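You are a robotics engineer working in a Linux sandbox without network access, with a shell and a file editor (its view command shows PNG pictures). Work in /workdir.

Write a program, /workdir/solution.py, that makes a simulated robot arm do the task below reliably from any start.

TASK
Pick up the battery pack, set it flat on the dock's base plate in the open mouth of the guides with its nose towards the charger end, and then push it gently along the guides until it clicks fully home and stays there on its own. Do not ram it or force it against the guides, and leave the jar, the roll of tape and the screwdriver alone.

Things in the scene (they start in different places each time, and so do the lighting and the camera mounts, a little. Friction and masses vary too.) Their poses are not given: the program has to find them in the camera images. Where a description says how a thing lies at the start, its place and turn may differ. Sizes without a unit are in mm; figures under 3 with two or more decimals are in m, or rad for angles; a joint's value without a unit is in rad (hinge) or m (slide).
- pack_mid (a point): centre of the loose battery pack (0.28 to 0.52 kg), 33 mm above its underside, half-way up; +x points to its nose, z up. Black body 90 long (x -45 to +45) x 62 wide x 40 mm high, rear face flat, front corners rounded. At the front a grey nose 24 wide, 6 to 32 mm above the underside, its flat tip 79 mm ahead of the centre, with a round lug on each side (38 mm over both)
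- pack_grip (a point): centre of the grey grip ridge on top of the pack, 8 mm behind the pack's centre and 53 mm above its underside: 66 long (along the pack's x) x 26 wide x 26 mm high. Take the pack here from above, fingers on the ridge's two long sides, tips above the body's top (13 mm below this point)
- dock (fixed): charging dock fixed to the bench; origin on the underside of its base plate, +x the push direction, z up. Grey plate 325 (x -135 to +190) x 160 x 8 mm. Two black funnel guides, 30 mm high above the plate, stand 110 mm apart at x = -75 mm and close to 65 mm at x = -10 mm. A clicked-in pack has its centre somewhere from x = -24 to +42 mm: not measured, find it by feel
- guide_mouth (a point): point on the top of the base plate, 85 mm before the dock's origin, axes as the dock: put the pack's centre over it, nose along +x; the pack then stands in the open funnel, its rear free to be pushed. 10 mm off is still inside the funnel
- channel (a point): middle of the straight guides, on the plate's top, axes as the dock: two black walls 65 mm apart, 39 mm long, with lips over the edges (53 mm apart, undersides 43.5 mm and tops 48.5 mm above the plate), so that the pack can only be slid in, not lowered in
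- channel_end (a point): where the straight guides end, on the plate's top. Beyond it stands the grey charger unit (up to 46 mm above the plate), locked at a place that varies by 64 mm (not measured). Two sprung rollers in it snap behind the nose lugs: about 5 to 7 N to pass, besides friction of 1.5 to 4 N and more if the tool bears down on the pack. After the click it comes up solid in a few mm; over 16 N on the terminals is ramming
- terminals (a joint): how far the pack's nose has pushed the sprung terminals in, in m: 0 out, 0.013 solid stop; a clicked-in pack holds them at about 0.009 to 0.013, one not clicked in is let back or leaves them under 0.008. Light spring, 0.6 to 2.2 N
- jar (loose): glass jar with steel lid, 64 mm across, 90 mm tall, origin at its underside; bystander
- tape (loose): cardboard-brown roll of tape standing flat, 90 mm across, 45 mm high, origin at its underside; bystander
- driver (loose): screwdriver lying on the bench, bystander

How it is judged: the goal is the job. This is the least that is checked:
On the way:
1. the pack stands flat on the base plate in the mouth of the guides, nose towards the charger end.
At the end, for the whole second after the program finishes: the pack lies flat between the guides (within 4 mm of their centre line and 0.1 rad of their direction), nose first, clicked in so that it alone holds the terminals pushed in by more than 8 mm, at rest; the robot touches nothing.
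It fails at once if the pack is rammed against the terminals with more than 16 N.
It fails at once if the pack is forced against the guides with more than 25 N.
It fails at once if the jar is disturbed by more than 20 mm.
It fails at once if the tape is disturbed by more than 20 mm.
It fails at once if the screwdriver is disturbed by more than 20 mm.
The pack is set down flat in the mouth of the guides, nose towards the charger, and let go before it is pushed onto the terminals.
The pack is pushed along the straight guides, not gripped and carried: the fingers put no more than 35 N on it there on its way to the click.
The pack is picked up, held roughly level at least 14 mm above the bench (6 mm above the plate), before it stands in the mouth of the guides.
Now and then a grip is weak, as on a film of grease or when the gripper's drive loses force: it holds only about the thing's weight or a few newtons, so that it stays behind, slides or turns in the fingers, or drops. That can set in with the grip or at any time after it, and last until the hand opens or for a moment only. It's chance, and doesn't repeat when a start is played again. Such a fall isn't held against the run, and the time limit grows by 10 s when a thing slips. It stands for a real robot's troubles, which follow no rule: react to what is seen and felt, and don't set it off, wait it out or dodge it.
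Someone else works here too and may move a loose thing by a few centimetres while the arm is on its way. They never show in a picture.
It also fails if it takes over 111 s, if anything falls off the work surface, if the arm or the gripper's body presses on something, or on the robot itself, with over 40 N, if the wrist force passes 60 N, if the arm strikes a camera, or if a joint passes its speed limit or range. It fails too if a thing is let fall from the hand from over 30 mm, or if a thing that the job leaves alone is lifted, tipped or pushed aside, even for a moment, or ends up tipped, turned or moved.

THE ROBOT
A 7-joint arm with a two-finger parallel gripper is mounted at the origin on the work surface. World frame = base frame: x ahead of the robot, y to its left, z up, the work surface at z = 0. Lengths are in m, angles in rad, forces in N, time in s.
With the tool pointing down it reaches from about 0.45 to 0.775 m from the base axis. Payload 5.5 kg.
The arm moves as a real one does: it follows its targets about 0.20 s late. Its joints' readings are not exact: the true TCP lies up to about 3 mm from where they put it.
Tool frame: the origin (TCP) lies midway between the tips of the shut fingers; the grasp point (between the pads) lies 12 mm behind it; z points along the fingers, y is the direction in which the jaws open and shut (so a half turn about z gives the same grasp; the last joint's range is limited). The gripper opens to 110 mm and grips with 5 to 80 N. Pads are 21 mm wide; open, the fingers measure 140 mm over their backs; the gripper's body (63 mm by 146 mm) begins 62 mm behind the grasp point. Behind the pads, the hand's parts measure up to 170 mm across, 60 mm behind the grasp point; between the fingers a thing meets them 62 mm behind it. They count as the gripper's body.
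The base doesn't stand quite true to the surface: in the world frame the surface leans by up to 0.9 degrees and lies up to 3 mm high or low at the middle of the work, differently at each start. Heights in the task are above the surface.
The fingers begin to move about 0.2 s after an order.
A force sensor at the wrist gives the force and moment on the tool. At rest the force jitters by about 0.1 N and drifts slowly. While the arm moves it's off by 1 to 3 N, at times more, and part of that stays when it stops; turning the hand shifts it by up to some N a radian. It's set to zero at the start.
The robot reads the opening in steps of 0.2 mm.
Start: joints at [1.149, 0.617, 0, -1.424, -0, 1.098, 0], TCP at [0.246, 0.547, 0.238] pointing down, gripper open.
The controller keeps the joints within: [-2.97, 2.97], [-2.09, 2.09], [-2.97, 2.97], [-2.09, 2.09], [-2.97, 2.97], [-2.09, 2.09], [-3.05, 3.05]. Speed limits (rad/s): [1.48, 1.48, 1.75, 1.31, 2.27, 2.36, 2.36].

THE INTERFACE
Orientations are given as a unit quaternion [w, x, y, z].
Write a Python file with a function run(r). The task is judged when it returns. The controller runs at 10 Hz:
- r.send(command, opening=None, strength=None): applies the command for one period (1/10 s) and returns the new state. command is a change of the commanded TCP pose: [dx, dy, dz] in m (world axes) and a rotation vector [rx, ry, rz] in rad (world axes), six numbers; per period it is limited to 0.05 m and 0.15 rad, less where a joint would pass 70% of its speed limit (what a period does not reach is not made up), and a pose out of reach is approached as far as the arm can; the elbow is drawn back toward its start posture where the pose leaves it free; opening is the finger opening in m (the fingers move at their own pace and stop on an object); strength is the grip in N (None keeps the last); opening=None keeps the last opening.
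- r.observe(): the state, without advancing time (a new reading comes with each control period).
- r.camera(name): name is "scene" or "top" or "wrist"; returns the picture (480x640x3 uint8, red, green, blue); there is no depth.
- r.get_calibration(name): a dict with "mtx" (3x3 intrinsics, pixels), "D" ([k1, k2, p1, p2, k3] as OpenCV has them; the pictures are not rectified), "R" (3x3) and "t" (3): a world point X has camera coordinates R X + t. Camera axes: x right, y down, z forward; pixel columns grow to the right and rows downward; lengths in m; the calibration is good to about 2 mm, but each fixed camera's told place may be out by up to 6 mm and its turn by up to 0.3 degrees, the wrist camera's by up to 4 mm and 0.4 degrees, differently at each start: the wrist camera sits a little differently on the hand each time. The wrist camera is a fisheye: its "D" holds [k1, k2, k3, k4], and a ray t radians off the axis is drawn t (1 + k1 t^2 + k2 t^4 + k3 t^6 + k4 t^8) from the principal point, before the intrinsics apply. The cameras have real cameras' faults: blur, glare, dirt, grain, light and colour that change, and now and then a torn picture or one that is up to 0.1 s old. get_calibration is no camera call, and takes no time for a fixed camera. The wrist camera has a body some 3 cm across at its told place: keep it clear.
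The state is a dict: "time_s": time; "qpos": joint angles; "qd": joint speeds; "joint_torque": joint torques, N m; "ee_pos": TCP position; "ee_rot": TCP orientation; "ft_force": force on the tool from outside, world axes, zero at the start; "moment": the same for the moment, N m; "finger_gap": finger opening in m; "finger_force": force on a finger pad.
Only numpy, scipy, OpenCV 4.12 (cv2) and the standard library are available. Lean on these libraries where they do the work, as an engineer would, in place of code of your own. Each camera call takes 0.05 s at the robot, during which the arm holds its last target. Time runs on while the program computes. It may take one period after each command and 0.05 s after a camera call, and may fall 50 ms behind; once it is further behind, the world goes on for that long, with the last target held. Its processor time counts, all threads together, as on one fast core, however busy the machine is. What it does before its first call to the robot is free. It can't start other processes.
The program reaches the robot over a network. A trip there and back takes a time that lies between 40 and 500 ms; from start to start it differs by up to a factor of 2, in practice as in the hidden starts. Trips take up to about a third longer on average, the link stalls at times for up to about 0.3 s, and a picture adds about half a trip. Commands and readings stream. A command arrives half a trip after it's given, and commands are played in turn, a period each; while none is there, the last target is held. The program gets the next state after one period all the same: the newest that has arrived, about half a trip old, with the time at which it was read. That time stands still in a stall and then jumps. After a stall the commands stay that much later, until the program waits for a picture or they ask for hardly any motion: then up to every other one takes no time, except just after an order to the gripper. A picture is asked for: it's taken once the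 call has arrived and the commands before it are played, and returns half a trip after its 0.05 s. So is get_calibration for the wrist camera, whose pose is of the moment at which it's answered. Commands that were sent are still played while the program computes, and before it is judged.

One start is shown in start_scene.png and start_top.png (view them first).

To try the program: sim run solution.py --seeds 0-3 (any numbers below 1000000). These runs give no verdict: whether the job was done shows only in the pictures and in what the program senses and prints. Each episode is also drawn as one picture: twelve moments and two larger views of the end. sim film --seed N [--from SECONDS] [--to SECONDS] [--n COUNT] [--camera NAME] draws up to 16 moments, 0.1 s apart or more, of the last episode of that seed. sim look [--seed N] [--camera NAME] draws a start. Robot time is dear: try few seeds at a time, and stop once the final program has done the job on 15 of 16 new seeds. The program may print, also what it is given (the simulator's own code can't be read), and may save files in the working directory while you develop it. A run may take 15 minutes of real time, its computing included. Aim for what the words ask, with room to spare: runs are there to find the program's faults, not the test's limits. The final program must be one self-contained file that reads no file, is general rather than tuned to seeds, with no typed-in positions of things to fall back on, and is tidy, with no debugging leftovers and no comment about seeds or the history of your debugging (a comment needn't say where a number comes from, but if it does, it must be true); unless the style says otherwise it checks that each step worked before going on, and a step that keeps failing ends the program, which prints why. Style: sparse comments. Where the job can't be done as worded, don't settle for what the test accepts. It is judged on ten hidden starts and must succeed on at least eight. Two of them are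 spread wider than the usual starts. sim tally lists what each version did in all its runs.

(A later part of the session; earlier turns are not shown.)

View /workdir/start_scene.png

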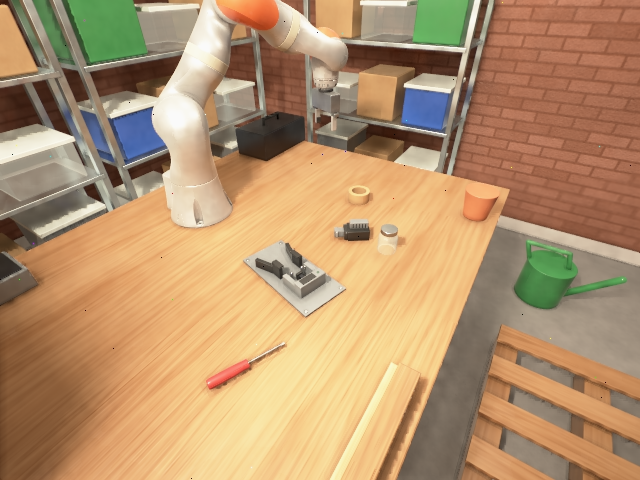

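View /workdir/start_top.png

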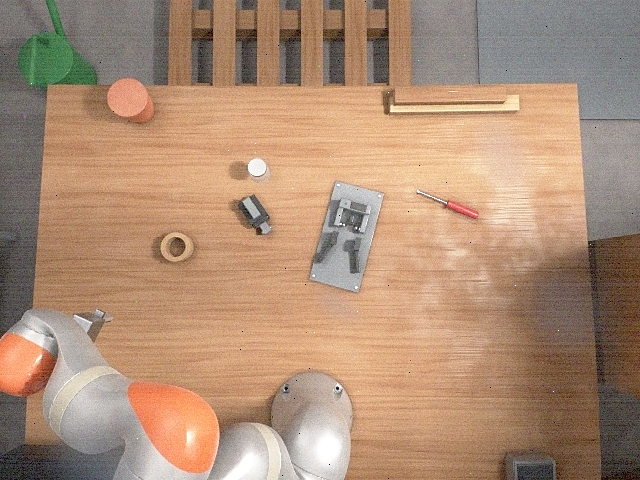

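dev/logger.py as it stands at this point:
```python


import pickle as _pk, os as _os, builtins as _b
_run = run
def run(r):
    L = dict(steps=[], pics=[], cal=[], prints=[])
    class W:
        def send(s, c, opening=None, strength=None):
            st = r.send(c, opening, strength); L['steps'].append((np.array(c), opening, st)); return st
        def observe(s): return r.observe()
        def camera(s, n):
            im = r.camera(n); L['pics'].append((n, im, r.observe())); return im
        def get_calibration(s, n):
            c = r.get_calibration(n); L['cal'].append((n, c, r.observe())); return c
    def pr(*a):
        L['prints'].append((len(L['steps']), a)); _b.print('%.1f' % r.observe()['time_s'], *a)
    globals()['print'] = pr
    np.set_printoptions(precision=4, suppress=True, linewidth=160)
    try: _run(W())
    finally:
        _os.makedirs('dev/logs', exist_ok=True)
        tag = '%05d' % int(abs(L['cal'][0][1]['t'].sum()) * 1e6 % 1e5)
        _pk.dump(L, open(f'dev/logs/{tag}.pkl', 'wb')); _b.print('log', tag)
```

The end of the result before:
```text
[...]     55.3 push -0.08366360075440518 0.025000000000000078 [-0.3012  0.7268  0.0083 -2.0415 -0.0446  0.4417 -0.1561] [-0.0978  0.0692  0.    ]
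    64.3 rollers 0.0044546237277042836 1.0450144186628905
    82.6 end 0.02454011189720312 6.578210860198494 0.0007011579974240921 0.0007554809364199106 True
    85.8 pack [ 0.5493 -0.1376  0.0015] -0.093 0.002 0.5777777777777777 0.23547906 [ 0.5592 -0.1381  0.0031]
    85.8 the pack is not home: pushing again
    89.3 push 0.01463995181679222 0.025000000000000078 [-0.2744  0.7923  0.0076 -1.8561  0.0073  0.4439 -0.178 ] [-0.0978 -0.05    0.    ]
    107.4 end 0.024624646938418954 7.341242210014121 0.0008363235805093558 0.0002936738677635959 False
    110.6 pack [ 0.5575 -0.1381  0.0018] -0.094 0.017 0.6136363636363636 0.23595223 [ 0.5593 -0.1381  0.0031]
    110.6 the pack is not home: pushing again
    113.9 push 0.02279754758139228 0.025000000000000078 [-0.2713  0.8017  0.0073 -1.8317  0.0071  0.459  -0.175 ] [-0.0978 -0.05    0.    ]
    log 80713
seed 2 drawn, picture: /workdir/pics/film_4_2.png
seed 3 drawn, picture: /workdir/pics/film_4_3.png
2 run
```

```bash
cd /workdir; cat > dev/ins.py <<'E'
import pickle,sys,cv2,numpy as np
sys.path.insert(0,'dev')
from src import *
np.set_printoptions(precision=4,suppress=True,linewidth=160)
def load(tag): return pickle.load(open(f'dev/logs/{tag}.pkl','rb'))
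def tool(s): return Pose(s['ee_pos'],Rotation.from_quat(s['ee_rot'],scalar_first=True).as_matrix())
def dockof(L):
    a=[a for n,a in L['prints'] if str(a[0])=='dock'][-1];return Pose(a[1],Rotation.from_euler('xyz',a[2]).as_matrix())
def views(L):
    c,s=[(c,s) for n,c,s in L['cal'] if n=='wrist'][0];T=tool(s);turn=c['R']@T.R;place=T.to_local(-c['R'].T@c['t'])
    place=place-[a for n,a in L['prints'] if str(a[0])=='hand'][-1][1];out=[]
    for n,im,s in L['pics']:
        if n!='wrist':continue
        T=tool(s);R=turn@T.R.T;v=View(im,dict(c,R=R,t=-R@T.to_world(place)),True);h=hand_model(s['finger_gap'])
        v.blind=lambda p,T=T,h=h:np.any([x.hides(place,T.to_local(p)) for x in h],0);v.im=im;v.s=s;v.T=T;out.append(v)
    return out
def show(v,m,P,h=70,N=480):
    c=np.int32(v.project(P.to_world([.015,0,.04])));S=N/2/h
    o=cv2.warpAffine(v.im[...,::-1],np.array([[S,0,N/2-S*c[0]],[0,S,N/2-S*c[1]]]),(N,N),flags=cv2.INTER_CUBIC)
    o=cv2.convertScaleAbs(o,alpha=130/o.mean())
    pts=edge_pieces(m).reshape(-1,3);hid=np.any([s.hides(P.to_local(v.eye),pts) for s in m],0)|v.blind(P.to_world(pts))
    for u in (v.project(P.to_world(pts[~hid]))-c)*S+N/2: cv2.circle(o,np.int32(u),1,(0,0,255),-1)
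    cv2.putText(o,'%.1f'%v.s['time_s'],(5,20),0,.6,(0,255,0),2)
    return o
def sheet(t,n=4,f='dev/m.png'):
    t=t+[t[0]*0]*(-len(t)%n);cv2.imwrite(f,np.vstack([np.hstack(t[i:i+n]) for i in range(0,len(t),n)]))
def plot(L):
    d=dockof(L);out=[];a=None
    for n,p in L['prints']:
        if str(p[0])=='push':a=n
        if str(p[0])=='end':
            S=L['steps'][a-1:n+8];x=np.array([d.to_local(s[2]['ee_pos'])[0]+PUSH_REACH for s in S])*1e3;F=np.array([(s[2]['ft_force']-S[0][2]['ft_force'])@d.R for s in S])
            o=np.full((300,960,3),255,np.uint8);X=lambda x:np.where(x>p[1]*1e3-25,950+(x-p[1]*1e3)*24,350+(x-p[1]*1e3+25)*3.2)
            for f in range(-5,16,5):cv2.line(o,(0,220-f*14),(960,220-f*14),(200,200,200));cv2.putText(o,str(f),(0,220-f*14),0,.4,(0,0,0))
            for k in [-100,-75,-50,*range(-25,1,5)]:u=int(X(p[1]*1e3+k));cv2.line(o,(u,0),(u,300),(200,200,200));cv2.putText(o,str(k),(u-20,295),0,.4,(0,0,0))
            for y,c in((F[:,1],(0,180,0)),(F[:,2],(255,0,0)),(-F[:,0],(0,0,255))):cv2.polylines(o,[np.int32(np.c_[X(x),220-y*14])],False,c)
            cv2.putText(o,'peak %.1f'%(-F[:,0]).max(),(60,20),0,.6,(0,0,0));out.append(o)
    return out
E
cat > dev/t5.py <<'E'
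from ins import *
t=[];g=[]
for tag in('80706','80713'):
    L=load(tag);V=views(L);d=dockof(L);g+=plot(L)
    pk=[a for n,a in L['prints'] if str(a[0]) in('pack','held')]
    for v,a in zip(V[2:],pk):
        if a[0]=='held': P=Pose(v.T.to_world(-DOWN@GRIP),v.T.R@DOWN);P=P if abs(wrap(P.yaw-d.yaw))<1 else Pose(v.T.to_world(-DOWN@rot_z(np.pi)@GRIP),P.R@rot_z(np.pi))
        else: P=Pose(a[1],rot_z(a[2]))
        t.append(show(v,PACK,P))
sheet(t[:16]);sheet(g,2,'dev/g.png')
E
python3 dev/t5.py
```

View /workdir/dev/m.png

View /workdir/dev/g.png

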